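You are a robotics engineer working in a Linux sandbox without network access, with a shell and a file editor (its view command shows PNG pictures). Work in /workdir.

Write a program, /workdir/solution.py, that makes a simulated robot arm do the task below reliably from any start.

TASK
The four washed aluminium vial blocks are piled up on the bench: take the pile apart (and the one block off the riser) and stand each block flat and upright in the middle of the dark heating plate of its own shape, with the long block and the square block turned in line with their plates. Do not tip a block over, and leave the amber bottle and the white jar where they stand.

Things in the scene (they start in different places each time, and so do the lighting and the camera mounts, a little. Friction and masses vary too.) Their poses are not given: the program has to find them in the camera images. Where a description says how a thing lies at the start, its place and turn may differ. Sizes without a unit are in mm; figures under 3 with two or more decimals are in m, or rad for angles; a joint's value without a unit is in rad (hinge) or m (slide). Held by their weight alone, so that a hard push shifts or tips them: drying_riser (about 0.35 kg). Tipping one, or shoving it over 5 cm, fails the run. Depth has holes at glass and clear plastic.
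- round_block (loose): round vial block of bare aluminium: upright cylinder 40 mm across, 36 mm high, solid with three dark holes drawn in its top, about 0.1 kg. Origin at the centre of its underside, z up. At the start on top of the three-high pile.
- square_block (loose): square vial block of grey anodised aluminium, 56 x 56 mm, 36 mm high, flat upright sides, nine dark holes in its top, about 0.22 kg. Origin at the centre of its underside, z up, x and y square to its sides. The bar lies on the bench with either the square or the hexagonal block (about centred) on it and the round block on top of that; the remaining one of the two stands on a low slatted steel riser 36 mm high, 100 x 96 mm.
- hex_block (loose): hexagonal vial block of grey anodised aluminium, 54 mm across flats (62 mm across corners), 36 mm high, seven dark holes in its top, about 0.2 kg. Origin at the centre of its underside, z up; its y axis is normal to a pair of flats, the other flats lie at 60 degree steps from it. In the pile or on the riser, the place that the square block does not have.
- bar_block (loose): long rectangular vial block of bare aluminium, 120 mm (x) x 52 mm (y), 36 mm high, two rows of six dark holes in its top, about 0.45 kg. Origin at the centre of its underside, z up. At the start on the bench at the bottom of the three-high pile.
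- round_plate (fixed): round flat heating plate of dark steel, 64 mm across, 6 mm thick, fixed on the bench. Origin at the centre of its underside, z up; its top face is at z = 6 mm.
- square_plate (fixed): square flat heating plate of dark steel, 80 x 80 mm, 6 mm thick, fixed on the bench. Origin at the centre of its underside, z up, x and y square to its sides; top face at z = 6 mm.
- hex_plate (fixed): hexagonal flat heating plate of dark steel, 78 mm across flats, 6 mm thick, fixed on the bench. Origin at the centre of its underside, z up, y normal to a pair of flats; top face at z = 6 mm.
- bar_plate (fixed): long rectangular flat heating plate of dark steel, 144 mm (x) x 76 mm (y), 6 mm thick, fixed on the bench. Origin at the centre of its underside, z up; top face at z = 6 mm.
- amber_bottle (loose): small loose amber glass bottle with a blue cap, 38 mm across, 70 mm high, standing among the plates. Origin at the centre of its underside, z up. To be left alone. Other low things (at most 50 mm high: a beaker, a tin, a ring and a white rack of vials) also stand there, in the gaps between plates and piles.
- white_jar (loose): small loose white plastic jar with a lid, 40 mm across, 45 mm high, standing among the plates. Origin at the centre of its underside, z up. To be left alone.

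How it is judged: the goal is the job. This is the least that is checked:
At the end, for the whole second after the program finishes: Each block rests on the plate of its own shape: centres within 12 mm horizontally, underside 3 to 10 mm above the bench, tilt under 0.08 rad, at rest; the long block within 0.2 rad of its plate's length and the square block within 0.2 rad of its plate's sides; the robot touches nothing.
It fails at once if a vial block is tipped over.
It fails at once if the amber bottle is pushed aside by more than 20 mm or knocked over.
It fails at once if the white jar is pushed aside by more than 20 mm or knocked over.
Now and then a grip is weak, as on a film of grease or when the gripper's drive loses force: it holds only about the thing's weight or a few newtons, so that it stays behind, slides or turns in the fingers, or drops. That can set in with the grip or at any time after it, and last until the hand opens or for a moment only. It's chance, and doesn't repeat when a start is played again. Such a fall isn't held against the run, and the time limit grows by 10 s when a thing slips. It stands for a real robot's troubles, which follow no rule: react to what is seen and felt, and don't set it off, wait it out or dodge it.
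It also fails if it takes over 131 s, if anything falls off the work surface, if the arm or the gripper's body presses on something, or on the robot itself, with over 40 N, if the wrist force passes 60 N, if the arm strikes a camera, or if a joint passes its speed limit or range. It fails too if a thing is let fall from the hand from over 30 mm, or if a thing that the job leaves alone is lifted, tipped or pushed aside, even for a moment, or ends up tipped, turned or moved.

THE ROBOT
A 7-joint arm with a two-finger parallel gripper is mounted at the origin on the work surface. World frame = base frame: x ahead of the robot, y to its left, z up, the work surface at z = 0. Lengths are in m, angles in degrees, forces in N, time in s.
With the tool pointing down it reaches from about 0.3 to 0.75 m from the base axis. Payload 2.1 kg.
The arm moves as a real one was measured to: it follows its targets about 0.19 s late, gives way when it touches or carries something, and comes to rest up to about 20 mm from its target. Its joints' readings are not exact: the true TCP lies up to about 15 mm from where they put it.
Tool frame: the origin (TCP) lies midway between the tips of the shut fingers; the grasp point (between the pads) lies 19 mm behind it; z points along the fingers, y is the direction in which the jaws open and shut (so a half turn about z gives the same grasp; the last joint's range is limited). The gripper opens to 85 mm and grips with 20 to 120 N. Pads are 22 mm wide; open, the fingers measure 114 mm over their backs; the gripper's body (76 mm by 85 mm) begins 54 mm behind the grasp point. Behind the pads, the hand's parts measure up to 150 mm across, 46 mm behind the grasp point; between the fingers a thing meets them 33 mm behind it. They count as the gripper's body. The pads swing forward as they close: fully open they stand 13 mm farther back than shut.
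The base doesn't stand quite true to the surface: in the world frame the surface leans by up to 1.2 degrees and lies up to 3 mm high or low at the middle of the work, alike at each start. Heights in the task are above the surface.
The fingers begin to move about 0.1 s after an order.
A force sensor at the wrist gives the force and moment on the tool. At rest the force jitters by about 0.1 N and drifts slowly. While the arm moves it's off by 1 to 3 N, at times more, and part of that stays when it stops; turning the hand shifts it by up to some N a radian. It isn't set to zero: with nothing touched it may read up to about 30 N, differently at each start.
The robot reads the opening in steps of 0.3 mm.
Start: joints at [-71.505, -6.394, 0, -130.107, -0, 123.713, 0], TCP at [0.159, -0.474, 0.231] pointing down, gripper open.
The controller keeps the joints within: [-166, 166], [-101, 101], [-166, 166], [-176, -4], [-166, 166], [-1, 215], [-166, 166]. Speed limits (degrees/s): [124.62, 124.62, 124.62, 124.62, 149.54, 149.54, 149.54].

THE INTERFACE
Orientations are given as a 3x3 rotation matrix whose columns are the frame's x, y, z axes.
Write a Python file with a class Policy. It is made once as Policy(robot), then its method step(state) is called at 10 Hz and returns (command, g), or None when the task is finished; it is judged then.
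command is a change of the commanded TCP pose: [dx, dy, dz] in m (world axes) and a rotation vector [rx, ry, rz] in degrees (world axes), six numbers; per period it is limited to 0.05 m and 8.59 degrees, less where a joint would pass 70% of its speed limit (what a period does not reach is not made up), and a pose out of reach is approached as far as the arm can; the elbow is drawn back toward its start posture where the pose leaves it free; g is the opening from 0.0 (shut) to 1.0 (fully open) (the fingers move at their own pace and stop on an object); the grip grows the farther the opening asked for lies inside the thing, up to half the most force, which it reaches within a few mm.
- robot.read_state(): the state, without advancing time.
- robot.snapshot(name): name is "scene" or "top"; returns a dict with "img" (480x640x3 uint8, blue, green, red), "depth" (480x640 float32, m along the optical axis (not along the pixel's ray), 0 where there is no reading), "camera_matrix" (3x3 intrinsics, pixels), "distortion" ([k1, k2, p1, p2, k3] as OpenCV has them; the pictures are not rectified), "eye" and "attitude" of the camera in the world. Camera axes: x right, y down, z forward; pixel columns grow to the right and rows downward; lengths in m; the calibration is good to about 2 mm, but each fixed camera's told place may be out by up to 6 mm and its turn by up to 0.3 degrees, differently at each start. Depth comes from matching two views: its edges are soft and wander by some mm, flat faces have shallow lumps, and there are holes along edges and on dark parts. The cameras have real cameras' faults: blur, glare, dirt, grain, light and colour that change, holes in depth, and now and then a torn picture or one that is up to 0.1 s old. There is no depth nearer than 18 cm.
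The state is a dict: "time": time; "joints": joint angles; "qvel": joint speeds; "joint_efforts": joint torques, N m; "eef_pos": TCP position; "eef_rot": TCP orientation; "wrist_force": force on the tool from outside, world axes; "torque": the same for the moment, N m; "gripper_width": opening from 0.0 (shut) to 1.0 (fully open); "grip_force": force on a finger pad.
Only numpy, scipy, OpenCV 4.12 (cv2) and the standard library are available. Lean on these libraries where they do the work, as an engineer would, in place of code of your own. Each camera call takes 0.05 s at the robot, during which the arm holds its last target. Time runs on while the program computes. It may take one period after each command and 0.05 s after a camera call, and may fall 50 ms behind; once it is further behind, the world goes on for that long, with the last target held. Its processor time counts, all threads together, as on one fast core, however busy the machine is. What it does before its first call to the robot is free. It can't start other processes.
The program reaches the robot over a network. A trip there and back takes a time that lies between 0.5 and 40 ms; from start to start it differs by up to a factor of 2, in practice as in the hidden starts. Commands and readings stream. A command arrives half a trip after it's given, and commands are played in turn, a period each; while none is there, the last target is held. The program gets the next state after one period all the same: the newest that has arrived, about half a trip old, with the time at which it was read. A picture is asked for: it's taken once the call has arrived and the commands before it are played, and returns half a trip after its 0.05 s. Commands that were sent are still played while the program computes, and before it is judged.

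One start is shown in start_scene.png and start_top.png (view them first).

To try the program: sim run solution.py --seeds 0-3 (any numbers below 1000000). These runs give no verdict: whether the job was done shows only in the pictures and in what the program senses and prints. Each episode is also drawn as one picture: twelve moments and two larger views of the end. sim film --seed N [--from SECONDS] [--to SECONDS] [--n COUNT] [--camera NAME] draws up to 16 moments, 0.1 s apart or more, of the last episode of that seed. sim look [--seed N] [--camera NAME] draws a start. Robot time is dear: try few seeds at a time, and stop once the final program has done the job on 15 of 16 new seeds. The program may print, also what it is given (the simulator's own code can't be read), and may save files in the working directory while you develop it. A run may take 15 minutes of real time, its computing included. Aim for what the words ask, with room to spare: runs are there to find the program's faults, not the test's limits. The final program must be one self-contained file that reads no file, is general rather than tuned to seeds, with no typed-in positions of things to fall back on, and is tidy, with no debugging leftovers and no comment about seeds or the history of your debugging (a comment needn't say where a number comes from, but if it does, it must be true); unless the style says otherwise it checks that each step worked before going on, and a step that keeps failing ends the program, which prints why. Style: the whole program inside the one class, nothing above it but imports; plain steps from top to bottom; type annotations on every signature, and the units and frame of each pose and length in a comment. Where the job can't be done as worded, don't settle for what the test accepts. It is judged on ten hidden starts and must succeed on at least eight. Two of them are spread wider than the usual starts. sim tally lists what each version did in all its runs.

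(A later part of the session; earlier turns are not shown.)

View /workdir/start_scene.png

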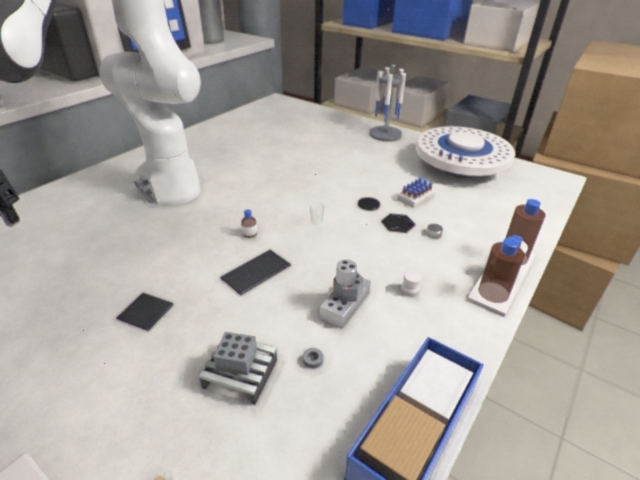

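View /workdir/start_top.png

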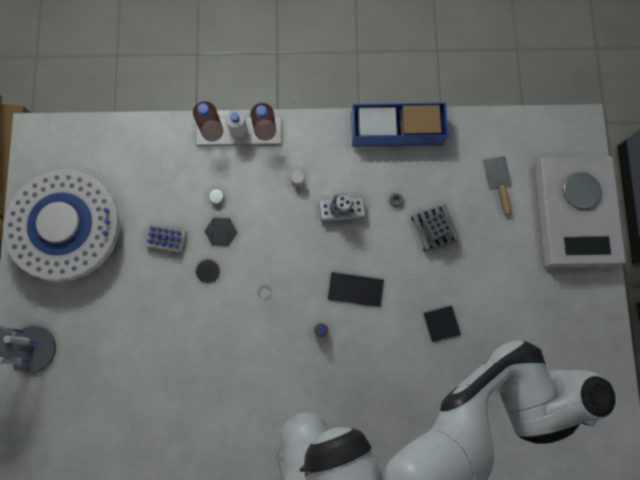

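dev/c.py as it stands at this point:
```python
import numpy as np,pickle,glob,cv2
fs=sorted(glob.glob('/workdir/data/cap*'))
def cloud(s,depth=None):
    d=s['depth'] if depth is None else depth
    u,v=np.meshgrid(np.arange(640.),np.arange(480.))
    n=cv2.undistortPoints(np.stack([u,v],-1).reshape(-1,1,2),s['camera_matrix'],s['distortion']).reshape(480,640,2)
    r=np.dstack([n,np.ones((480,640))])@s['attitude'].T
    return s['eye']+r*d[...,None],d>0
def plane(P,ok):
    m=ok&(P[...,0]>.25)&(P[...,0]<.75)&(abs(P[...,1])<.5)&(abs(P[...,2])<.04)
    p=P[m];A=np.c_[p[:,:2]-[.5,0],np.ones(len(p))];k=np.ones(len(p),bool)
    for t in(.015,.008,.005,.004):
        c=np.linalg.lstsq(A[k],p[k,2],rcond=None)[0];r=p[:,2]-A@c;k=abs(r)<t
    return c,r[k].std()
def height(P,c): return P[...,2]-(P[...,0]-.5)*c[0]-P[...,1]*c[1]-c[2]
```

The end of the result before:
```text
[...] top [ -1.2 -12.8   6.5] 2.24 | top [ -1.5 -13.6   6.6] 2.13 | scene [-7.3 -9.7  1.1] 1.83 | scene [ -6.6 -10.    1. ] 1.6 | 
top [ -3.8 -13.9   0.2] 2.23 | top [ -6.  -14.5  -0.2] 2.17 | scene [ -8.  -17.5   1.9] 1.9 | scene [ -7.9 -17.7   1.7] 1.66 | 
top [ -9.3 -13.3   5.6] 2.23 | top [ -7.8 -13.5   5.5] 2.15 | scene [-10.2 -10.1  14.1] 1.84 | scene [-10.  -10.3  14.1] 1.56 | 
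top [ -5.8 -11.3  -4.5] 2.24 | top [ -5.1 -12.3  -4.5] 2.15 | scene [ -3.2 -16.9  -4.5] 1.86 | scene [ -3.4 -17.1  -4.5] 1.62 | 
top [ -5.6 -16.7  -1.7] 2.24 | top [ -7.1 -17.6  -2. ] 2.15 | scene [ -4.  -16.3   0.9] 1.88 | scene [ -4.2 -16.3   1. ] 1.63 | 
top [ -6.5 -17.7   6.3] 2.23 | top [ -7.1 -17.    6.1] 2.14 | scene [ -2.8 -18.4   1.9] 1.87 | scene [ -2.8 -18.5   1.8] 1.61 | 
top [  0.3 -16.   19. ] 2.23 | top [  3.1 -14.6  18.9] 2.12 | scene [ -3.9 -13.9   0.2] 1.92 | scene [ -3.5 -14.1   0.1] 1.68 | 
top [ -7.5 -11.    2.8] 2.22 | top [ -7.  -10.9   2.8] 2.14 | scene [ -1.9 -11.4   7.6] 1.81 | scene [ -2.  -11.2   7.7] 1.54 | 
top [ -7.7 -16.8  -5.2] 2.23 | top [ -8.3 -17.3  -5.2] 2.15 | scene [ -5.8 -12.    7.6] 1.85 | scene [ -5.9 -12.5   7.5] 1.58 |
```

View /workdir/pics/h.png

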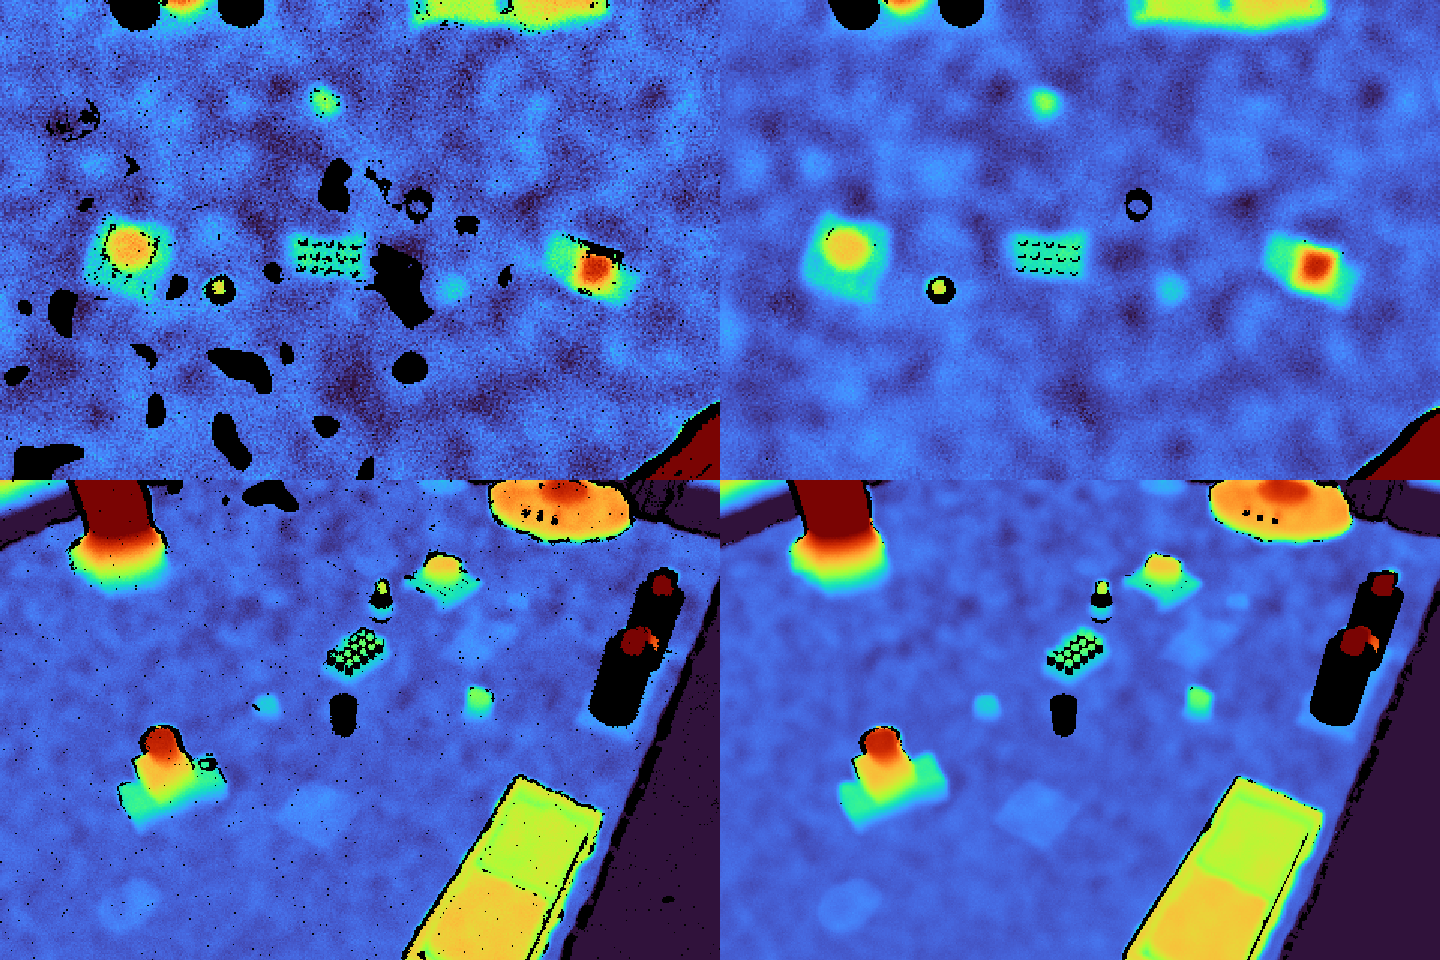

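```bash
cd /workdir; cat > dev/exp.py <<'E'
import numpy as np, pickle
from scipy.spatial.transform import Rotation as Ro
class Policy:
    def __init__(s, robot):
        s.r=robot; s.gen=None; s.log=[]; s.shots=[]; s.g=1.
    def step(s, st):
        s.st=st
        if s.gen is None:
            s.p=st['eef_pos'].copy(); s.R=Ro.from_matrix(st['eef_rot']); s.gen=s.run()
        s.log.append((st,s.p.copy(),s.R.as_matrix()))
        return next(s.gen,None)
    def go(s,p,yaw,v=.3,wait=12):
        R=Ro.from_euler('z',yaw,degrees=True)*Ro.from_euler('x',180,degrees=True)
        d=np.array(p)-s.p; r=(R*s.R.inv()).as_rotvec(degrees=True)
        n=int(max(np.linalg.norm(d)/v,np.linalg.norm(r)/50)*15)+2
        t=np.linspace(0,1,n+1); w=np.diff(3*t*t-2*t**3)
        for k in w:
            s.p=s.p+d*k; s.R=Ro.from_rotvec(r*k,degrees=True)*s.R
            yield np.r_[d*k,r*k],s.g
        for k in range(wait): yield np.zeros(6),s.g
    def shot(s):
        s.shots.append(dict(st=s.r.read_state(),scene=[s.r.snapshot('scene') for i in range(2)],top=[s.r.snapshot('top')]))
    def run(s):
        first={n:[s.r.snapshot(n) for i in range(4)] for n in('top','scene')}
        for (x,y,yaw,g) in [(.42,-.35,-50,0),(.42,-.35,40,1),(.62,-.15,40,0),(.62,-.15,-50,1),(.42,0,35,0),(.6,.2,35,0),(.6,.2,35,1),(.38,.4,35,0),(.38,.4,80,1)]:
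            s.g=g
            yield from s.go([x,y,.16],yaw); s.shot()
        for dx in(.002,.002,.002,.002,-.002,-.002,-.002,-.002,.01,-.01):
            yield from s.go(s.p+[dx,dx,dx],80,wait=6)
        tag='%08d'%(abs(first['top'][0]['eye'][0])*1e8%1e8)
        pickle.dump((first,s.log,s.shots),open('/workdir/data/exp_%s.pkl'%tag,'wb'))
E
sim run dev/exp.py --seeds 0-1
cat > dev/v3.py <<'E'
from c import *
from scipy.spatial.transform import Rotation as Ro
np.set_printoptions(precision=1,suppress=True,linewidth=200)
def proj(s,p):
    R=s['attitude'].T
    return cv2.projectPoints(np.array(p,float).reshape(-1,3),cv2.Rodrigues(R)[0],-R@s['eye'],s['camera_matrix'],s['distortion'])[0].reshape(-1,2)
for k,f in enumerate(sorted(glob.glob('data/exp*'))):
    first,log,shots=pickle.load(open(f,'rb'))
    if k==0:
      for st,p,R in log[:110]+log[-85:]:
        print('%.2f'%st['time'],p*1000,(st['eef_pos']-p)*1000,(Ro.from_matrix(st['eef_rot'])*Ro.from_matrix(R).inv()).as_rotvec(degrees=True),st['wrist_force'],'%.2f'%st['gripper_width'])
    t=[];t2=[]
    for sh in shots:
        s=sh['scene'][0];uv=proj(s,sh['st']['eef_pos'])[0];u,v=uv.round().astype(int)
        im=cv2.resize(cv2.getRectSubPix(s['img'],(120,120),(float(u),float(v-30))),None,fx=3,fy=3,interpolation=cv2.INTER_CUBIC)
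        cv2.circle(im,(180,270),3,(0,0,255),-1)
        dz=(sh['st']['eef_pos']-s['eye'])@s['attitude'][:,2]
        d=cv2.getRectSubPix(s['depth'],(121,121),(float(u),float(v-30)))[:120,:120]
        di=cv2.applyColorMap(np.clip((d-dz+.1)/.2*255,0,255).astype('u1'),cv2.COLORMAP_TURBO);di[d==0]=0
        t.append(np.hstack([im,cv2.resize(di,(360,360),interpolation=0)]))
        t2.append(cv2.resize(sh['top'][0]['img'],(480,360)))
    cv2.imwrite('pics/g%d.png'%k,np.vstack([np.hstack(t[i:i+2]) for i in range(0,8,2)]))
    cv2.imwrite('pics/gt%d.png'%k,np.vstack([np.hstack(t2[i:i+3]) for i in range(0,9,3)]))
E
python3 dev/v3.py
```

View /workdir/pics/g1.png

View /workdir/pics/gt1.png

```text
seed 0: stopped at 37.57 s: the program stopped with an error, or used up its computing time (37.57 s)
  peaks (forces smoothed over 0.04 s; joint_speed as a share of its limit): {'wrist_N': 1.12, 'joint_speed': 0.35}
  printed:
    Traceback (most recent call last):
      File "/workdir/dev/exp.py", line 11, in step
        return next(s.gen,None)
      File "/workdir/dev/exp.py", line 31, in run
        pickle.dump((first,s.log,s.shots),open('/workdir/data/exp_%s.pkl'%tag,'wb'))
        ~~~~~~~~~~~^^^^^^^^^^^^^^^^^^^^^^^^^^^^^^^^^^^^^^^^^^^^^^^^^^^^^^^^^^^^^^^^^
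    OSError: [Errno 27] File too large
seed 1: stopped at 37.54 s: the program stopped with an error, or used up its computing time (37.54 s)
  peaks (forces smoothed over 0.04 s; joint_speed as a share of its limit): {'wrist_N': 1.13, 'joint_speed': 0.35}
  printed:
    Traceback (most recent call last):
      File "/workdir/dev/exp.py", line 11, in step
        return next(s.gen,None)
      File "/workdir/dev/exp.py", line 31, in run
        pickle.dump((first,s.log,s.shots),open('/workdir/data/exp_%s.pkl'%tag,'wb'))
        ~~~~~~~~~~~^^^^^^^^^^^^^^^^^^^^^^^^^^^^^^^^^^^^^^^^^^^^^^^^^^^^^^^^^^^^^^^^^
    OSError: [Errno 27] File too large
seed 0 drawn, picture: /workdir/pics/film_16_0.png
seed 1 drawn, picture: /workdir/pics/film_16_1.png
2 run
Traceback (most recent call last):
  File "/workdir/dev/v3.py", line 8, in <module>
    first,log,shots=pickle.load(open(f,'rb'))
                    ~~~~~~~~~~~^^^^^^^^^^^^^^
_pickle.UnpicklingError: pickle data was truncated
```

```text
The path /workdir/pics/g1.png does not exist. Please provide a valid path.
```

```text
The path /workdir/pics/gt1.png does not exist. Please provide a valid path.
```

```bash
cd /workdir; ls -l data/exp*; cat > dev/salv.py <<'E'
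import pickle,glob
for f in glob.glob('data/exp*'):
    u=pickle._Unpickler(open(f,'rb'))
    try: u.load()
    except Exception as e: pass
    ms=u.metastack
    print([[type(x).__name__ for x in m][:10] for m in ms])
    first,log=ms[0][0],ms[0][1]
    shots=[x for x in ms[1] if isinstance(x,dict) and 'top' in x]
    print(len(shots)); pickle.dump((first,log,shots),open(f,'wb'))
E
python3 dev/salv.py; sed -i 's/    cv2.imwrite(.pics\/g%d/    t+=[t[0]*0]*9;t2+=[t2[0]*0]*9\n&/' dev/v3.py; python3 dev/v3.py
```

View /workdir/pics/g1.png

View /workdir/pics/gt1.png

```text
-rw-r--r-- 1 agent agent 67108864 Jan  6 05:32 data/exp_18205624.pkl
-rw-r--r-- 1 agent agent 67108864 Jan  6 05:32 data/exp_20033090.pkl
[['dict', 'list', 'list'], ['dict', 'dict', 'dict', 'dict', 'dict', 'dict', 'dict', 'dict'], ['str', 'dict', 'str', 'list', 'str', 'list', 'dict'], ['str', 'ndarray']]
7
[['dict', 'list', 'list'], ['dict', 'dict', 'dict', 'dict', 'dict', 'dict', 'dict', 'dict'], ['str', 'dict', 'str', 'list', 'str', 'list', 'dict'], ['str', 'ndarray']]
7
0.00 [ 158.5 -474.   229.1] [0. 0. 0.] [-0.  0. -0.] [  2.  -12.1  -5.5] 1.00
0.65 [ 161.5 -472.6  228.3] [-2.9 -1.4  0.8] [-0.  -0.  -0.2] [  2.  -12.   -5.5] 1.00
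0.75 [ 169.8 -468.6  226.1] [-11.2  -5.3   3. ] [ 0.   0.  -0.9] [  1.8 -11.9  -5.7] 0.88
0.85 [ 182.7 -462.5  222.7] [-22.6 -10.8   6.2] [ 0.   0.  -1.8] [  0.9 -12.6  -5.2] 0.72
0.95 [ 199.4 -454.6  218.3] [-33.2 -15.7   9.4] [ 0.2  0.1 -2.4] [  1.  -12.5  -5.3] 0.54
1.05 [ 219.2 -445.2  213.1] [-41.4 -18.7  11.9] [ 0.5  0.3 -2.5] [  0.4 -12.6  -4.7] 0.36
1.15 [ 241.3 -434.7  207.2] [-46.8 -21.1  13.8] [ 0.5  0.5 -2.6] [  0.4 -12.8  -6.4] 0.17
1.25 [ 264.9 -423.5  201. ] [-49.9 -22.8  15.1] [ 0.5  0.7 -2.8] [  1.6 -12.4  -5.2] 0.01
1.35 [ 289.3 -412.   194.5] [-51.4 -23.4  15.7] [ 0.4  0.7 -2.9] [  1.7 -12.3  -5. ] 0.00
1.45 [ 313.7 -400.4  188.1] [-51.8 -23.1  16. ] [ 0.3  0.8 -2.9] [  3.  -11.3  -6. ] 0.00
1.55 [ 337.3 -389.2  181.9] [-51.2 -21.9  15.6] [ 0.2  0.7 -2.9] [  2.1 -11.6  -5.2] 0.00
1.65 [ 359.4 -378.7  176. ] [-49.9 -18.8  14. ] [ 0.2  0.6 -2.8] [  1.6 -10.7  -5.8] 0.00
1.75 [ 379.1 -369.4  170.8] [-47.7 -14.5  11.9] [ 0.3  0.5 -2.6] [  1.8 -11.4  -6.1] 0.00
1.85 [ 395.9 -361.4  166.4] [-43.5 -10.1  10.2] [ 0.4  0.3 -2.2] [  2.7 -11.1  -3.9] 0.00
1.95 [ 408.8 -355.3  163. ] [-37.   -5.7   8.8] [ 0.6  0.1 -1.8] [  3.4 -11.   -6.1] 0.00
2.05 [ 417.1 -351.4  160.8] [-29.1  -1.8   6.8] [ 0.7  0.1 -1.1] [  2.5 -11.3  -5.3] 0.00
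2.15 [ 420. -350.  160.] [-19.4   2.5   3.9] [ 0.8  0.1 -0.3] [  2.8 -10.6  -5.9] 0.00
2.25 [ 420. -350.  160.] [-10.9   5.9   0.9] [0.9 0.1 0.3] [  3.4 -11.3  -5.9] 0.00
2.35 [ 420. -350.  160.] [-6.4  7.4 -0.8] [1.  0.1 0.7] [  2.6 -11.5  -5.6] 0.00
2.45 [ 420. -350.  160.] [-5.   7.1 -1.4] [1.  0.1 0.8] [  2.3 -11.7  -5.6] 0.00
2.55 [ 420. -350.  160.] [-5.1  6.1 -1.2] [1.  0.1 0.7] [  1.9 -11.6  -5.6] 0.00
2.65 [ 420. -350.  160.] [-5.5  5.2 -1. ] [0.9 0.1 0.6] [  2.  -11.6  -5.3] 0.00
2.75 [ 420. -350.  160.] [-5.6  4.8 -1. ] [0.9 0.1 0.6] [  2.2 -11.8  -5.6] 0.00
2.85 [ 420. -350.  160.] [-5.6  4.7 -1. ] [0.8 0.1 0.6] [  2.2 -11.6  -5.4] 0.00
2.95 [ 420. -350.  160.] [-5.6  4.8 -1.1] [0.8 0.2 0.6] [  2.  -11.6  -5.7] 0.00
3.05 [ 420. -350.  160.] [-5.6  4.8 -1.1] [0.8 0.2 0.6] [  2.  -11.7  -5.6] 0.00
3.15 [ 420. -350.  160.] [-5.6  4.7 -1.1] [0.8 0.2 0.6] [  2.2 -11.6  -5.4] 0.00
3.25 [ 420. -350.  160.] [-5.7  4.6 -1.2] [0.7 0.3 0.6] [  2.3 -11.5  -5.7] 0.00
3.35 [ 420. -350.  160.] [-5.8  4.5 -1.2] [0.7 0.3 0.6] [  1.9 -12.   -5.4] 0.00
3.66 [ 420. -350.  160.] [-5.8  4.4 -1.2] [0.7 0.3 0.3] [  2.  -11.8  -5.8] 0.00
3.76 [ 420. -350.  160.] [-5.8  4.5 -1.3] [ 0.7  0.3 -0.7] [  2.  -11.8  -5.8] 0.13
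3.86 [ 420. -350.  160.] [-5.7  4.6 -1.3] [ 0.6  0.4 -2.2] [  2.1 -11.5  -5.6] 0.30
3.96 [ 420. -350.  160.] [-5.3  5.  -1.2] [ 0.6  0.4 -4. ] [  1.8 -11.6  -5.8] 0.48
4.06 [ 420. -350.  160.] [-4.9  5.5 -1.3] [ 0.6  0.4 -5.3] [  2.4 -11.4  -5.5] 0.65
4.16 [ 420. -350.  160.] [-4.9  5.5 -1.3] [ 0.6  0.4 -6.4] [  2.2 -11.7  -5.3] 0.82
4.26 [ 420. -350.  160.] [-5.   5.3 -1.3] [ 0.6  0.4 -7.3] [  2.3 -12.3  -5.5] 0.97
4.36 [ 420. -350.  160.] [-5.2  5.1 -1.3] [ 0.6  0.4 -8.1] [  2.6 -11.7  -5.1] 1.00
4.46 [ 420. -350.  160.] [-5.4  4.9 -1.3] [ 0.5  0.4 -8.8] [  2.1 -11.8  -5.3] 1.00
4.56 [ 420. -350.  160.] [-5.4  4.8 -1.3] [ 0.5  0.4 -9.4] [  2.5 -11.6  -5.3] 1.00
4.66 [ 420. -350.  160.] [-5.5  4.7 -1.3] [ 0.5  0.5 -9.8] [  2.7 -11.9  -5.8] 1.00
4.76 [ 420. -350.  160.] [-5.6  4.7 -1.3] [  0.5   0.5 -10.2] [  2.6 -12.   -5.4] 1.00
4.86 [ 420. -350.  160.] [-5.6  4.6 -1.3] [  0.5   0.4 -10.5] [  2.4 -11.2  -5.4] 1.00
4.96 [ 420. -350.  160.] [-5.6  4.6 -1.3] [  0.5   0.5 -10.7] [  1.6 -12.   -5.6] 1.00
5.06 [ 420. -350.  160.] [-5.7  4.5 -1.3] [  0.5   0.5 -10.8] [  1.7 -11.3  -5.3] 1.00
5.16 [ 420. -350.  160.] [-5.7  4.5 -1.3] [  0.5   0.5 -10.7] [  2.2 -11.9  -5.4] 1.00
5.26 [ 420. -350.  160.] [-5.6  4.5 -1.3] [  0.5   0.5 -10.6] [  2.1 -10.8  -6.3] 1.00
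5.36 [ 420. -350.  160.] [-5.7  4.5 -1.3] [  0.5   0.5 -10.4] [  2.2 -11.7  -5.5] 1.00
5.46 [ 420. -350.  160.] [-5.7  4.5 -1.3] [  0.5   0.5 -10. ] [  2.3 -11.3  -5.7] 1.00
5.56 [ 420. -350.  160.] [-5.7  4.5 -1.3] [ 0.5  0.4 -9.6] [  3.  -11.2  -5.2] 1.00
5.66 [ 420. -350.  160.] [-5.7  4.5 -1.4] [ 0.5  0.4 -9.1] [  2.2 -11.1  -5.5] 1.00
5.76 [ 420. -350.  160.] [-5.7  4.4 -1.3] [ 0.5  0.4 -8.5] [  1.9 -10.8  -5.7] 1.00
5.86 [ 420. -350.  160.] [-5.8  4.4 -1.3] [ 0.5  0.4 -7.7] [  2.2 -11.2  -5.5] 1.00
5.96 [ 420. -350.  160.] [-5.9  4.3 -1.3] [ 0.5  0.4 -6.9] [  1.7 -11.   -5.9] 1.00
6.06 [ 420. -350.  160.] [-6.   4.2 -1.3] [ 0.5  0.4 -6. ] [  2.3 -11.3  -5.3] 1.00
6.16 [ 420. -350.  160.] [-6.   4.2 -1.3] [ 0.5  0.4 -4.9] [  2.4 -10.8  -5.7] 1.00
6.26 [ 420. -350.  160.] [-6.   4.2 -1.3] [ 0.5  0.4 -3.8] [  1.9 -10.6  -5.4] 1.00
6.36 [ 420. -350.  160.] [-6.   4.2 -1.4] [ 0.5  0.5 -2.6] [  2.  -10.7  -5.7] 1.00
6.46 [ 420. -350.  160.] [-6.   4.2 -1.4] [ 0.5  0.5 -1.6] [  1.7 -10.9  -5.5] 1.00
6.56 [ 420. -350.  160.] [-6.   4.2 -1.4] [ 0.5  0.5 -1.1] [  2.2 -11.1  -5.5] 1.00
6.66 [ 420. -350.  160.] [-6.   4.2 -1.4] [ 0.5  0.5 -0.9] [  2.  -10.9  -5.6] 1.00
6.76 [ 420. -350.  160.] [-6.   4.2 -1.5] [ 0.5  0.5 -0.8] [  2.  -10.8  -5.3] 1.00
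6.86 [ 420. -350.  160.] [-6.   4.2 -1.5] [ 0.5  0.5 -0.8] [  2.1 -10.6  -5.5] 1.00
6.96 [ 420. -350.  160.] [-6.   4.2 -1.5] [ 0.4  0.5 -0.8] [  2.  -10.6  -5.4] 1.00
7.06 [ 420. -350.  160.] [-6.1  4.1 -1.5] [ 0.4  0.5 -0.8] [  2.1 -10.8  -5.5] 1.00
7.16 [ 420. -350.  160.] [-6.2  4.1 -1.5] [ 0.4  0.6 -0.7] [  2.2 -10.9  -5.8] 1.00
7.26 [ 420. -350.  160.] [-6.2  4.  -1.5] [ 0.4  0.6 -0.7] [  2.  -10.9  -5.5] 1.00
7.36 [ 420. -350.  160.] [-6.3  4.  -1.6] [ 0.4  0.6 -0.7] [  1.9 -11.   -5.2] 1.00
7.46 [ 420. -350.  160.] [-6.3  4.  -1.6] [ 0.4  0.6 -0.7] [  2.2 -11.1  -5.2] 1.00
7.56 [ 420. -350.  160.] [-6.3  3.9 -1.6] [ 0.4  0.6 -0.7] [  2.1 -11.   -5.4] 1.00
7.87 [ 422.2 -347.8  160. ] [-8.6  1.6 -1.6] [ 0.3  0.6 -0.7] [  2.  -11.   -5.3] 1.00
7.97 [ 428.6 -341.4  160. ] [-14.6  -4.3  -1.6] [ 0.3  0.6 -0.6] [  2.2 -11.2  -5.3] 0.88
8.07 [ 438.5 -331.5  160. ] [-22.6 -12.2  -1.6] [ 0.3  0.6 -0.4] [  1.  -10.7  -5.6] 0.72
8.17 [ 451.2 -318.7  160. ] [-30.6 -20.3  -1.4] [0.3 0.6 0.3] [  1.5 -11.8  -5.6] 0.54
8.27 [ 466.4 -303.6  160. ] [-37.2 -27.3  -1.2] [0.3 0.5 0.7] [  0.8 -11.8  -5.7] 0.36
8.37 [ 483.3 -286.7  160. ] [-41.4 -31.8  -1. ] [0.2 0.4 0.9] [  0.8 -11.5  -4.9] 0.17
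8.47 [ 501.3 -268.7  160. ] [-43.4 -34.   -0.7] [0.2 0.2 0.9] [  1.8 -11.5  -6.1] 0.01
8.57 [ 520. -250.  160.] [-44.  -34.4  -0.6] [ 0.3 -0.1  0.9] [  1.5 -11.   -6.1] 0.00
8.67 [ 538.7 -231.3  160. ] [-43.4 -33.8  -0.4] [ 0.3 -0.5  0.9] [  1.1 -10.7  -5.9] 0.00
8.77 [ 556.7 -213.3  160. ] [-41.9 -32.4  -0.3] [ 0.4 -0.9  0.8] [  2.4 -11.2  -5.5] 0.00
8.87 [ 573.6 -196.4  160. ] [-39.8 -30.3  -0.4] [ 0.5 -1.2  0.8] [  1.4 -11.6  -5.6] 0.00
8.97 [ 588.8 -181.2  160. ] [-37.3 -27.3  -0.5] [ 0.6 -1.2  0.8] [  1.8 -11.5  -5.6] 0.00
9.07 [ 601.5 -168.5  160. ] [-33.7 -23.2  -0.6] [ 0.6 -1.2  0.8] [  2.  -10.8  -5.7] 0.00
9.17 [ 611.4 -158.6  160. ] [-28.7 -18.1  -0.8] [ 0.7 -1.2  0.9] [  1.9 -10.7  -5.6] 0.00
9.27 [ 617.8 -152.2  160. ] [-22.2 -11.8  -1.1] [ 0.7 -1.2  0.9] [  2.3 -10.3  -5.7] 0.00
9.37 [ 620. -150.  160.] [-14.1  -4.2  -1.6] [ 0.8 -1.2  0.9] [  2.3 -11.1  -5.4] 0.00
9.47 [ 620. -150.  160.] [-6.9  2.3 -2.3] [ 0.9 -1.2  0.9] [  2.3 -10.1  -5.6] 0.00
9.57 [ 620. -150.  160.] [-2.9  5.2 -3.1] [ 1.  -1.1  1. ] [  2.4 -10.4  -5.3] 0.00
9.67 [ 620. -150.  160.] [-1.6  4.6 -3.5] [ 1.  -1.1  0.9] [  2.2 -10.8  -5.5] 0.00
9.77 [ 620. -150.  160.] [-1.6  2.8 -3.6] [ 0.9 -1.1  0.8] [  2.  -11.   -5.1] 0.00
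9.87 [ 620. -150.  160.] [-1.8  1.4 -3.4] [ 0.8 -1.   0.7] [  1.9 -11.2  -5.5] 0.00
9.97 [ 620. -150.  160.] [-1.8  0.7 -3.4] [ 0.7 -1.   0.7] [  1.7 -11.   -5.7] 0.00
10.07 [ 620. -150.  160.] [-1.7  0.7 -3.4] [ 0.6 -1.   0.7] [  1.9 -10.8  -5.7] 0.00
10.17 [ 620. -150.  160.] [-1.7  0.6 -3.5] [ 0.5 -1.   0.7] [  1.8 -10.8  -5.2] 0.00
10.27 [ 620. -150.  160.] [-1.7  0.5 -3.6] [ 0.4 -0.9  0.8] [  2.1 -10.9  -5.6] 0.00
10.37 [ 620. -150.  160.] [-1.7  0.2 -3.6] [ 0.3 -0.9  0.8] [  1.9 -11.   -5.5] 0.00
10.47 [ 620. -150.  160.] [-1.8 -0.1 -3.7] [ 0.2 -0.9  0.8] [  2.  -10.9  -5.5] 0.00
10.57 [ 620. -150.  160.] [-1.8 -0.4 -3.7] [ 0.1 -0.9  0.8] [  2.  -10.8  -5.7] 0.00
10.88 [ 620. -150.  160.] [-1.8 -0.8 -3.8] [-0.  -0.8  1.1] [  2.  -10.7  -5.6] 0.00
10.97 [ 620. -150.  160.] [-1.9 -1.  -3.8] [-0.1 -0.8  2.1] [  2.2 -10.8  -5.1] 0.13
11.07 [ 620. -150.  160.] [-2.  -1.5 -3.8] [-0.1 -0.8  3.4] [  1.8 -10.9  -5.2] 0.30
11.18 [ 620. -150.  160.] [-2.1 -2.  -3.9] [-0.2 -0.8  4.6] [  1.8 -11.   -5.3] 0.48
11.28 [ 620. -150.  160.] [-2.1 -2.1 -3.9] [-0.2 -0.8  5.7] [  1.9 -10.6  -5.4] 0.65
11.38 [ 620. -150.  160.] [-2. -2. -4.] [-0.2 -0.8  6.8] [  2.4 -10.7  -5.2] 0.82
11.47 [ 620. -150.  160.] [-2.  -1.9 -4.1] [-0.2 -0.8  7.7] [  2.2 -11.2  -5.8] 0.97
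11.57 [ 620. -150.  160.] [-1.9 -1.9 -4.1] [-0.3 -0.7  8.5] [  1.9 -11.   -5.5] 1.00
11.68 [ 620. -150.  160.] [-1.9 -1.9 -4.1] [-0.3 -0.7  9.2] [  1.9 -11.5  -5.7] 1.00
11.78 [ 620. -150.  160.] [-1.8 -1.9 -4.2] [-0.3 -0.7  9.8] [  2.2 -10.9  -5.6] 1.00
11.88 [ 620. -150.  160.] [-1.8 -1.9 -4.2] [-0.3 -0.7 10.3] [  1.7 -11.   -5.1] 1.00
11.97 [ 620. -150.  160.] [-1.8 -2.  -4.2] [-0.4 -0.7 10.6] [  2.2 -11.9  -5.2] 1.00
12.07 [ 620. -150.  160.] [-1.7 -2.  -4.2] [-0.4 -0.7 10.9] [  2.6 -10.8  -6.1] 1.00
28.93 [380. 400. 160.] [ 2.2  1.2 -4.7] [-1.1  0.5 -0.5] [  1.6 -11.   -5.5] 1.00
29.02 [380. 400. 160.] [ 2.2  1.2 -4.7] [-1.1  0.5 -0.5] [  1.7 -10.7  -5.5] 1.00
29.12 [380. 400. 160.] [ 2.2  1.1 -4.7] [-1.1  0.5 -0.5] [  1.7 -10.8  -5.6] 1.00
29.23 [380. 400. 160.] [ 2.2  1.1 -4.7] [-1.2  0.5 -0.5] [  1.4 -10.7  -5.5] 1.00
29.32 [380. 400. 160.] [ 2.2  1.1 -4.8] [-1.2  0.5 -0.5] [  1.6 -11.   -5.9] 1.00
29.63 [381. 401. 161.] [ 1.1  0.1 -5.8] [-1.2  0.5 -0.5] [  1.9 -11.   -5.5] 1.00
29.73 [382. 402. 162.] [ 0.2 -0.9 -6.8] [-1.2  0.5 -0.5] [  1.6 -10.7  -5.7] 1.00
29.83 [382. 402. 162.] [ 0.3 -0.9 -6.5] [-1.2  0.5 -0.5] [  1.5 -10.8  -5.6] 1.00
29.93 [382. 402. 162.] [ 0.5 -0.9 -6.2] [-1.1  0.4 -0.5] [  1.6 -11.   -5.8] 1.00
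30.03 [382. 402. 162.] [ 0.5 -0.8 -5.9] [-1.1  0.4 -0.5] [  1.5 -10.8  -5.7] 1.00
30.13 [382. 402. 162.] [ 0.5 -0.8 -5.8] [-1.1  0.4 -0.5] [  1.6 -10.9  -5.7] 1.00
30.23 [382. 402. 162.] [ 0.6 -0.8 -5.7] [-1.1  0.4 -0.5] [  1.4 -10.8  -5.6] 1.00
30.33 [382. 402. 162.] [ 0.5 -0.7 -5.7] [-1.1  0.4 -0.5] [  1.3 -10.9  -5.6] 1.00
30.43 [383. 403. 163.] [-0.5 -1.8 -6.8] [-1.1  0.4 -0.5] [  1.6 -11.   -5.6] 1.00
30.53 [384. 404. 164.] [-1.4 -2.8 -7.7] [-1.1  0.4 -0.5] [  1.5 -10.8  -5.7] 1.00
30.63 [384. 404. 164.] [-1.3 -2.7 -7.5] [-1.1  0.4 -0.5] [  1.8 -11.1  -5.5] 1.00
30.73 [384. 404. 164.] [-1.2 -2.7 -7.1] [-1.1  0.3 -0.5] [  1.4 -10.7  -5.6] 1.00
30.83 [384. 404. 164.] [-1.1 -2.7 -6.9] [-1.1  0.3 -0.5] [  1.7 -11.   -5.5] 1.00
30.93 [384. 404. 164.] [-1.1 -2.6 -6.7] [-1.   0.3 -0.5] [  1.7 -10.8  -5.5] 1.00
31.03 [384. 404. 164.] [-1.1 -2.7 -6.8] [-1.1  0.3 -0.5] [  1.6 -10.9  -5.6] 1.00
31.13 [384. 404. 164.] [-1.1 -2.6 -6.8] [-1.   0.3 -0.5] [  1.7 -10.7  -5.5] 1.00
31.23 [385. 405. 165.] [-2.1 -3.6 -7.8] [-1.1  0.3 -0.5] [  1.4 -10.9  -5.7] 1.00
31.33 [386. 406. 166.] [-3.1 -4.6 -8.7] [-1.   0.3 -0.5] [  1.6 -10.8  -6. ] 1.00
31.43 [386. 406. 166.] [-2.6 -4.2 -8.1] [-1.   0.2 -0.5] [  1.5 -11.1  -5.3] 1.00
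31.53 [386. 406. 166.] [-1.9 -3.4 -7.2] [-0.9  0.2 -0.5] [  1.6 -10.7  -5.7] 1.00
31.63 [386. 406. 166.] [-1.4 -3.  -6.7] [-0.9  0.1 -0.5] [  1.5 -10.7  -5.3] 1.00
31.73 [386. 406. 166.] [-1.4 -2.9 -6.6] [-0.8  0.1 -0.5] [  1.2 -10.8  -5.4] 1.00
31.83 [386. 406. 166.] [-1.4 -3.  -6.6] [-0.8  0.1 -0.5] [  1.3 -10.6  -5.4] 1.00
31.93 [386. 406. 166.] [-1.4 -2.9 -6.6] [-0.8  0.1 -0.5] [  1.5 -10.9  -5.5] 1.00
32.03 [387. 407. 167.] [-2.4 -3.9 -7.6] [-0.8  0.1 -0.5] [  1.2 -10.9  -5.6] 1.00
32.13 [388. 408. 168.] [-3.2 -4.8 -8.3] [-0.8  0.1 -0.5] [  1.3 -11.1  -5.7] 1.00
32.23 [388. 408. 168.] [-2.4 -4.1 -7.4] [-0.7 -0.  -0.5] [  1.2 -11.2  -5.4] 1.00
32.33 [388. 408. 168.] [-1.6 -3.2 -6.3] [-0.6 -0.1 -0.5] [  1.6 -10.9  -5.5] 1.00
32.43 [388. 408. 168.] [-1.2 -2.8 -5.8] [-0.6 -0.2 -0.5] [  1.3 -10.6  -5.6] 1.00
32.53 [388. 408. 168.] [-1.1 -2.7 -5.7] [-0.6 -0.2 -0.5] [  1.3 -10.9  -5.5] 1.00
32.63 [388. 408. 168.] [-1.1 -2.7 -5.7] [-0.6 -0.2 -0.5] [  1.3 -11.   -5.5] 1.00
32.73 [388. 408. 168.] [-1.1 -2.7 -5.7] [-0.6 -0.2 -0.5] [  1.3 -11.1  -5.6] 1.00
32.83 [387. 407. 167.] [-0.2 -1.7 -4.7] [-0.6 -0.2 -0.5] [  1.3 -10.8  -5.5] 1.00
32.93 [386. 406. 166.] [ 0.9 -0.7 -3.7] [-0.6 -0.2 -0.5] [  1.4 -10.9  -5.3] 1.00
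33.03 [386. 406. 166.] [ 0.8 -0.7 -3.7] [-0.6 -0.2 -0.5] [  1.5 -11.   -5.6] 1.00
33.13 [386. 406. 166.] [ 0.8 -0.7 -3.7] [-0.6 -0.2 -0.5] [  1.5 -11.   -5.5] 1.00
33.23 [386. 406. 166.] [ 0.8 -0.7 -3.7] [-0.6 -0.2 -0.5] [  1.3 -10.9  -5.6] 1.00
33.33 [386. 406. 166.] [ 0.8 -0.7 -3.7] [-0.6 -0.2 -0.5] [  1.2 -10.8  -5.4] 1.00
33.43 [386. 406. 166.] [ 0.8 -0.7 -3.8] [-0.6 -0.2 -0.5] [  1.3 -10.9  -5.3] 1.00
33.53 [386. 406. 166.] [ 0.8 -0.7 -3.7] [-0.6 -0.2 -0.5] [  1.2 -10.8  -5.6] 1.00
33.63 [385. 405. 165.] [ 1.8  0.3 -2.7] [-0.6 -0.2 -0.5] [  1.3 -11.2  -5.4] 1.00
33.73 [384. 404. 164.] [ 2.8  1.3 -1.7] [-0.6 -0.2 -0.5] [  1.2 -10.9  -5.4] 1.00
33.83 [384. 404. 164.] [ 2.8  1.4 -1.8] [-0.6 -0.2 -0.5] [  1.4 -10.9  -5.5] 1.00
33.93 [384. 404. 164.] [ 2.7  1.3 -1.9] [-0.6 -0.2 -0.5] [  1.3 -11.   -5.2] 1.00
34.03 [384. 404. 164.] [ 2.5  1.2 -2. ] [-0.6 -0.1 -0.5] [  1.6 -10.9  -5.8] 1.00
34.13 [384. 404. 164.] [ 2.5  1.1 -2.1] [-0.6 -0.1 -0.5] [  1.4 -11.   -5.4] 1.00
34.23 [384. 404. 164.] [ 2.5  1.1 -2.1] [-0.6 -0.1 -0.5] [  1.3 -11.   -5.5] 1.00
34.33 [384. 404. 164.] [ 2.5  1.1 -2. ] [-0.6 -0.1 -0.5] [  1.4 -10.8  -5.6] 1.00
34.43 [383. 403. 163.] [ 3.5  2.1 -1.1] [-0.6 -0.1 -0.5] [  1.6 -11.   -5.5] 1.00
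34.53 [382. 402. 162.] [ 4.3  2.9 -0.3] [-0.6 -0.1 -0.5] [  1.7 -10.8  -5.3] 1.00
34.63 [382. 402. 162.] [ 3.6  2.2 -1.3] [-0.7 -0.  -0.5] [  1.3 -10.8  -4.7] 1.00
34.73 [382. 402. 162.] [ 2.7  1.4 -2.3] [-0.8  0.1 -0.5] [  1.5 -11.1  -5.7] 1.00
34.83 [382. 402. 162.] [ 2.3  0.9 -2.9] [-0.9  0.1 -0.5] [  1.5 -11.1  -5.6] 1.00
34.93 [382. 402. 162.] [ 2.2  0.9 -3. ] [-0.9  0.1 -0.5] [  1.6 -11.   -5.5] 1.00
35.03 [382. 402. 162.] [ 2.2  0.9 -3. ] [-0.9  0.1 -0.5] [  1.5 -10.9  -5.5] 1.00
35.13 [382. 402. 162.] [ 2.2  0.8 -3. ] [-0.9  0.1 -0.5] [  1.6 -10.8  -5.7] 1.00
35.23 [381. 401. 161.] [ 3.2  1.8 -2. ] [-0.9  0.1 -0.5] [  1.8 -10.7  -5.6] 1.00
35.33 [380. 400. 160.] [ 4.1  2.7 -1.2] [-0.9  0.1 -0.5] [  1.7 -11.   -5.3] 1.00
35.43 [380. 400. 160.] [ 3.4  2.  -2.1] [-1.   0.2 -0.5] [  1.6 -10.6  -5. ] 1.00
35.53 [380. 400. 160.] [ 2.5  1.2 -3.1] [-1.1  0.3 -0.5] [  1.8 -11.2  -5.5] 1.00
35.63 [380. 400. 160.] [ 2.1  0.7 -3.7] [-1.2  0.4 -0.5] [  1.7 -11.1  -5.6] 1.00
35.73 [380. 400. 160.] [ 2.   0.6 -3.8] [-1.2  0.4 -0.5] [  1.7 -10.8  -5.5] 1.00
35.83 [380. 400. 160.] [ 2.   0.7 -3.8] [-1.2  0.4 -0.5] [  1.5 -10.6  -5.4] 1.00
35.93 [380. 400. 160.] [ 2.   0.6 -3.8] [-1.2  0.4 -0.5] [  1.6 -10.8  -5.4] 1.00
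36.03 [385. 405. 165.] [-2.9 -4.4 -8.8] [-1.2  0.4 -0.5] [  1.6 -10.9  -5.4] 1.00
36.13 [390. 410. 170.] [ -7.9  -9.3 -13.7] [-1.2  0.4 -0.5] [  1.3 -11.   -5.5] 1.00
36.23 [390. 410. 170.] [ -6.1  -7.7 -11.5] [-1.   0.2 -0.5] [  1.4 -11.2  -6.1] 1.00
36.33 [390. 410. 170.] [-2.9 -4.6 -7.5] [-0.6 -0.2 -0.5] [  1.7 -11.1  -5.5] 1.00
36.43 [390. 410. 170.] [-1.1 -2.7 -5.1] [-0.3 -0.4 -0.5] [  1.7 -11.2  -5.3] 1.00
36.53 [390. 410. 170.] [-0.6 -2.3 -4.4] [-0.3 -0.5 -0.6] [  1.4 -10.9  -5.6] 1.00
36.63 [390. 410. 170.] [-0.6 -2.3 -4.5] [-0.3 -0.5 -0.5] [  1.2 -11.   -5.7] 1.00
36.73 [390. 410. 170.] [-0.6 -2.2 -4.5] [-0.3 -0.5 -0.5] [  1.4 -11.1  -5.7] 1.00
36.83 [385. 405. 165.] [4.3 2.8 0.5] [-0.3 -0.5 -0.5] [  1.3 -11.2  -5.5] 1.00
36.93 [380. 400. 160.] [9.2 7.7 5.4] [-0.3 -0.5 -0.5] [  1.7 -10.6  -5.2] 1.00
37.03 [380. 400. 160.] [7.4 6.  3. ] [-0.5 -0.2 -0.5] [  1.5 -11.   -4.7] 1.00
37.13 [380. 400. 160.] [ 4.1  2.7 -1.1] [-0.9  0.1 -0.5] [  1.3 -11.   -6.2] 1.00
37.23 [380. 400. 160.] [ 2.1  0.9 -3.6] [-1.1  0.4 -0.5] [  1.1 -11.   -5.5] 1.00
37.33 [380. 400. 160.] [ 1.7  0.4 -4.2] [-1.2  0.4 -0.5] [  1.6 -10.8  -5.6] 1.00
37.43 [380. 400. 160.] [ 1.7  0.4 -4.1] [-1.2  0.4 -0.5] [  1.5 -10.8  -5.3] 1.00
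37.53 [380. 400. 160.] [ 1.7  0.3 -4.2] [-1.2  0.4 -0.5] [  1.7 -10.8  -5.4] 1.00
```

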